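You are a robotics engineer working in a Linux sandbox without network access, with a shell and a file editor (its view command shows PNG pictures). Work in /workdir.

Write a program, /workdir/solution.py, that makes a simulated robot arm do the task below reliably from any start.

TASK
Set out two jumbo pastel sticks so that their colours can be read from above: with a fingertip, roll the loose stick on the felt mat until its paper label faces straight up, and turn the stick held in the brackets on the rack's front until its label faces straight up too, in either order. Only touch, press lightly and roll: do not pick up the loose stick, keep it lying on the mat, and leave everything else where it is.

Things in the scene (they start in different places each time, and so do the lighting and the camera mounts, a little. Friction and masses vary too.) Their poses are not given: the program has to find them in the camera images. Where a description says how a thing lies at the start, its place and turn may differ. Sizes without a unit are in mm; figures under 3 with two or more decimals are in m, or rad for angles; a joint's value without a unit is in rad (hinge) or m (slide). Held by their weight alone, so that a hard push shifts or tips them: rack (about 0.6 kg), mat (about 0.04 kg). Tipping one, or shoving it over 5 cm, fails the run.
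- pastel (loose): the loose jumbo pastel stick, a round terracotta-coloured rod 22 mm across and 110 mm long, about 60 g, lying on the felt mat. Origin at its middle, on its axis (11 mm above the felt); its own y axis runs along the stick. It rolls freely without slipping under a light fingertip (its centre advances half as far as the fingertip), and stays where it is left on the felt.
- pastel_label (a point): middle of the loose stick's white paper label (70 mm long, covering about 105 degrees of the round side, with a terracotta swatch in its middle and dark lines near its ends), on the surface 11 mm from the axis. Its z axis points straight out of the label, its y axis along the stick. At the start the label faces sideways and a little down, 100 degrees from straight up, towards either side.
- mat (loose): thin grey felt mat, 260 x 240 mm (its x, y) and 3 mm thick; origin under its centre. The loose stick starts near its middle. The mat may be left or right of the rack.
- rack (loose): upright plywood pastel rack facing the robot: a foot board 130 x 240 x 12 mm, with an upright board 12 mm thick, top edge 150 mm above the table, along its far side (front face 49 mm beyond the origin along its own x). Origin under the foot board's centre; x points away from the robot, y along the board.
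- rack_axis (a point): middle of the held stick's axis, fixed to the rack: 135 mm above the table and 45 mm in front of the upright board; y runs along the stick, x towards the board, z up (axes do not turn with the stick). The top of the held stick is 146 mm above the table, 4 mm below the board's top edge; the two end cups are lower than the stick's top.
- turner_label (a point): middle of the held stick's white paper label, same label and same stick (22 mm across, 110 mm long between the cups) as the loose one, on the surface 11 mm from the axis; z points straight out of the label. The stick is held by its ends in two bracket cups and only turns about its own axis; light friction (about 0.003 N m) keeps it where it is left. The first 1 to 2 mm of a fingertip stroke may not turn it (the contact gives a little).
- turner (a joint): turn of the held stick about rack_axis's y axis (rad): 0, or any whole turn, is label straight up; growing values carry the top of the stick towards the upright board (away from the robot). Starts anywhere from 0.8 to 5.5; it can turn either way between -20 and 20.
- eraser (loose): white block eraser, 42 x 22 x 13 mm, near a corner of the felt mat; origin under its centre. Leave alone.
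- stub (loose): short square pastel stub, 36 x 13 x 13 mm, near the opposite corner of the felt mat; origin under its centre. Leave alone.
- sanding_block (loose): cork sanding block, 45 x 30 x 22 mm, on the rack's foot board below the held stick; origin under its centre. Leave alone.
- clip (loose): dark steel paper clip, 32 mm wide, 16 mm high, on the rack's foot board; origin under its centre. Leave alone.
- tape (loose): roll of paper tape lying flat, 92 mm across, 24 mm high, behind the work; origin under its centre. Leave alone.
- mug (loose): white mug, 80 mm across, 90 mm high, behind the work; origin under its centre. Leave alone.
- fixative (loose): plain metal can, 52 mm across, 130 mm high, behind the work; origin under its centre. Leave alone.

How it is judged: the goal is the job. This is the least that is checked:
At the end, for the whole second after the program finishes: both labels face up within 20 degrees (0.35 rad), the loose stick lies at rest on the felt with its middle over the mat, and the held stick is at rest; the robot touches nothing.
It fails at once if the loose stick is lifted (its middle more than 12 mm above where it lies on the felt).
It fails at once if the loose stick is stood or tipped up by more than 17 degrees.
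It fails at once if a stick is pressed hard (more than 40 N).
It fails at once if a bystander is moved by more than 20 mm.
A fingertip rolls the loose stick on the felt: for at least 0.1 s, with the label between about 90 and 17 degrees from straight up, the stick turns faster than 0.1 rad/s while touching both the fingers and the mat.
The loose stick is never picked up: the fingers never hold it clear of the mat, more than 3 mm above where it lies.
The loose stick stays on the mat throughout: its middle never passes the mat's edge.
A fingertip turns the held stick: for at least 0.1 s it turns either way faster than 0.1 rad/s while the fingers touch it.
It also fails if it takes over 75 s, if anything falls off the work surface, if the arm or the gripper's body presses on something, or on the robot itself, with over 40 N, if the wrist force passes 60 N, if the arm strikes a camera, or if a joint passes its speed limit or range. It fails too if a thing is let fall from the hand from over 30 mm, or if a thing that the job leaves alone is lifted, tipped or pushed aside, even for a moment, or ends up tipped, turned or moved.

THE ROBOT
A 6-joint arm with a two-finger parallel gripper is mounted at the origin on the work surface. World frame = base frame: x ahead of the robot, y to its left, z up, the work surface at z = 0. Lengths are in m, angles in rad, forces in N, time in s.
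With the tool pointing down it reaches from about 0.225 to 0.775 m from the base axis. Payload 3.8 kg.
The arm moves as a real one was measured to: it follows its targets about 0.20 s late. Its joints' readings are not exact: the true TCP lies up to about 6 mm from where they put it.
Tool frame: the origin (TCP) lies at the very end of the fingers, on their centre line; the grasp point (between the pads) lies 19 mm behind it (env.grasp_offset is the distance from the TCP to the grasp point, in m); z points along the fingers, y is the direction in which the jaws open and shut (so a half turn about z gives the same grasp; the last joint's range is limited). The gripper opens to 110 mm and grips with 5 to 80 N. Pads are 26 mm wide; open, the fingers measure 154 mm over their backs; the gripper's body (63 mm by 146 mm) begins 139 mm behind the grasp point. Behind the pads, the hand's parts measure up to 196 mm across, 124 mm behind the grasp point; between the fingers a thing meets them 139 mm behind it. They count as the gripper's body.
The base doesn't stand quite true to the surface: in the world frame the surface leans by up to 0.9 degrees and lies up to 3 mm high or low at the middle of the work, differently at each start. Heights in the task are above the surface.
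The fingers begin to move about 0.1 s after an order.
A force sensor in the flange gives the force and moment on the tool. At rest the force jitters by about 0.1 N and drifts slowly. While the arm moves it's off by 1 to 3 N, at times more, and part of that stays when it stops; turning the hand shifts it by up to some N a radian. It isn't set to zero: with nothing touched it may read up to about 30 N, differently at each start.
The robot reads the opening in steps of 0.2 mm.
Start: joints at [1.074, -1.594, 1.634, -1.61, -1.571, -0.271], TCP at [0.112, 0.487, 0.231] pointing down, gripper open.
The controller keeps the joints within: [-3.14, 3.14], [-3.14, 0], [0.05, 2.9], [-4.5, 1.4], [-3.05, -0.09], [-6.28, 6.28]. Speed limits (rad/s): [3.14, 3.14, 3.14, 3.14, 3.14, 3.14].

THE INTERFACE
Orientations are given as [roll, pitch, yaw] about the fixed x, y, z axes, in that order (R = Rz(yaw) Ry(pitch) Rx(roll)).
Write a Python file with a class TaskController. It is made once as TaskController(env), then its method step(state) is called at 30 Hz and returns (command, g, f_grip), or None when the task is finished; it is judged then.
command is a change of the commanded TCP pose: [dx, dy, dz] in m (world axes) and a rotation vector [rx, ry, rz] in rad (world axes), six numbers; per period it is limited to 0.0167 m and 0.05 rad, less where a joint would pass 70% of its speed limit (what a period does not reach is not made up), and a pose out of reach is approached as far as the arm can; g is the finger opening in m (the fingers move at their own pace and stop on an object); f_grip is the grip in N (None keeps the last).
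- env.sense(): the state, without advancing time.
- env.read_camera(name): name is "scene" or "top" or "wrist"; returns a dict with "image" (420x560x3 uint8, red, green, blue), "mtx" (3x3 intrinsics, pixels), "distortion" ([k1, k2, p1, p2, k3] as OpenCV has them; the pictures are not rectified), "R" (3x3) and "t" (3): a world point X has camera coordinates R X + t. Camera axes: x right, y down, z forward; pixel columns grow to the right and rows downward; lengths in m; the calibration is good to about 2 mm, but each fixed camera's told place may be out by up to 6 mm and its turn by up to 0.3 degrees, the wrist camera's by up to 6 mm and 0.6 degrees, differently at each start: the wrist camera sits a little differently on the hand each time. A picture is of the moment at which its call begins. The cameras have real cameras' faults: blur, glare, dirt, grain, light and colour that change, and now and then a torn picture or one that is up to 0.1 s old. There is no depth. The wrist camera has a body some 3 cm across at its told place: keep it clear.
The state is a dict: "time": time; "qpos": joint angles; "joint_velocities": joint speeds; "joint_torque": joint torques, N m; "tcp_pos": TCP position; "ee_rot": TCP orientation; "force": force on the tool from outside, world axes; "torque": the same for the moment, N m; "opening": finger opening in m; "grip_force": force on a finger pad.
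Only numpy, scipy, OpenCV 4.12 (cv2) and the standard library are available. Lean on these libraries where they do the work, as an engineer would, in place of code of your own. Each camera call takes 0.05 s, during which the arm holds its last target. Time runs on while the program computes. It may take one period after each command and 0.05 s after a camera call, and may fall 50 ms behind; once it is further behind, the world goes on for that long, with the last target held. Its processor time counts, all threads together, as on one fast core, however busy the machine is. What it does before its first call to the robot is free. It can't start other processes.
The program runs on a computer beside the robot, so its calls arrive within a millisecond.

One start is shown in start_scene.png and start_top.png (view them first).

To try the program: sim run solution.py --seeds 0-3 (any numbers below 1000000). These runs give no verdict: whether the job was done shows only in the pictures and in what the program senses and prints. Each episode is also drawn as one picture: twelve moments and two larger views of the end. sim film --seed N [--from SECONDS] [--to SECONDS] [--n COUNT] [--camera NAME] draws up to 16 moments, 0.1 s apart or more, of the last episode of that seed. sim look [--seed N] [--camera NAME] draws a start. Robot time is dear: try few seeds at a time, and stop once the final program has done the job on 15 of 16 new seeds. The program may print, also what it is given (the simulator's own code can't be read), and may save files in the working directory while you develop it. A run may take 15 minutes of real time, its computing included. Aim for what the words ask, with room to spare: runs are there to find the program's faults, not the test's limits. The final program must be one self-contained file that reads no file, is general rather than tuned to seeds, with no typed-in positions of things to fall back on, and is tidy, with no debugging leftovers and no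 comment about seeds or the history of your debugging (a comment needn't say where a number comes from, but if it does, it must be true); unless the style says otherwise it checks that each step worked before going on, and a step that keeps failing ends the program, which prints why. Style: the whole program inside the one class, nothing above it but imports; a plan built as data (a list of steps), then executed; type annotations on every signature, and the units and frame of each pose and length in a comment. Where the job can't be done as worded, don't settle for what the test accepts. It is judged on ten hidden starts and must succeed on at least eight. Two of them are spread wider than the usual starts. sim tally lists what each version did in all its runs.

View /workdir/start_scene.png

View /workdir/start_top.png

```bash
cd /workdir; ls -la; sim --help; sim run --help; sim look --help; sim film --help; nproc; python3 -c "import cv2,scipy,numpy;print(cv2.__version__,scipy.__version__,numpy.__version__)"
```

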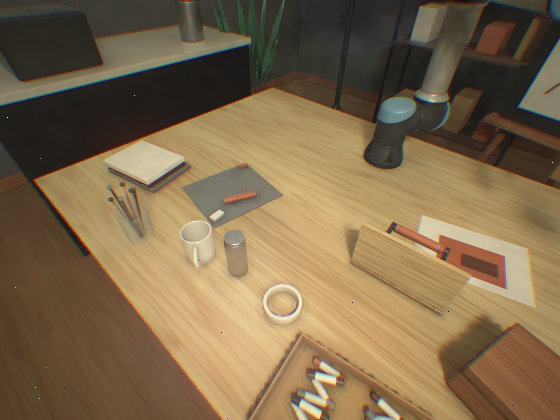

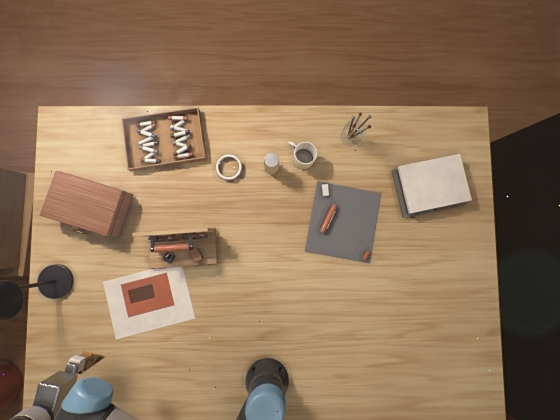

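```text
total 528
drwxr-xr-x  3 agent agent   4096 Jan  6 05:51 .
drwxr-xr-x 23 root  root    4096 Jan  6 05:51 ..
drwxr-xr-x  2 agent agent   4096 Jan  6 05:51 pics
-rw-r--r--  1 agent agent 296397 Jan  1  1970 start_scene.png
-rw-r--r--  1 agent agent 227529 Jan  1  1970 start_top.png
usage: sim [-h] {run,look,film,tally} ...

positional arguments:
  {run,look,film,tally}

options:
  -h, --help            show this help message and exit
usage: sim run [-h] [--seeds SEEDS] [--film] program

positional arguments:
  program

options:
  -h, --help     show this help message and exit
  --seeds SEEDS
  --film
usage: sim look [-h] [--seed SEED] [--camera CAMERA]

options:
  -h, --help       show this help message and exit
  --seed SEED
  --camera CAMERA
usage: sim film [-h] [--seed SEED] [--from START] [--to STOP] [--n N]
                [--camera CAMERA]

options:
  -h, --help       show this help message and exit
  --seed SEED
  --from START
  --to STOP
  --n N
  --camera CAMERA
4
4.12.0 1.16.1 2.3.5
```

```bash
cd /workdir; for s in 1 2 3 4 5 6; do sim look --seed $s --camera top; done; sim look --seed 1 --camera wrist; sim look --seed 1; ls pics; sim tally
```

```text
picture: /workdir/pics/look_1.png
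picture: /workdir/pics/look_2.png
picture: /workdir/pics/look_3.png
picture: /workdir/pics/look_4.png
picture: /workdir/pics/look_5.png
picture: /workdir/pics/look_6.png
picture: /workdir/pics/look_7.png
picture: /workdir/pics/look_8.png
look_1.png
look_2.png
look_3.png
look_4.png
look_5.png
look_6.png
look_7.png
look_8.png
no runs yet
```

```bash
cd /workdir; python3 -c "
import cv2,numpy as np
ims=[cv2.imread(f'pics/look_{i}.png') for i in range(1,9)]
print([i.shape for i in ims])
cv2.imwrite('m.png',np.vstack([np.hstack(ims[:3]),np.hstack(ims[3:6])]))"
```

View /workdir/m.png

View /workdir/pics/look_7.png

View /workdir/pics/look_8.png

```text
[(420, 560, 3), (420, 560, 3), (420, 560, 3), (420, 560, 3), (420, 560, 3), (420, 560, 3), (420, 560, 3), (420, 560, 3)]
```

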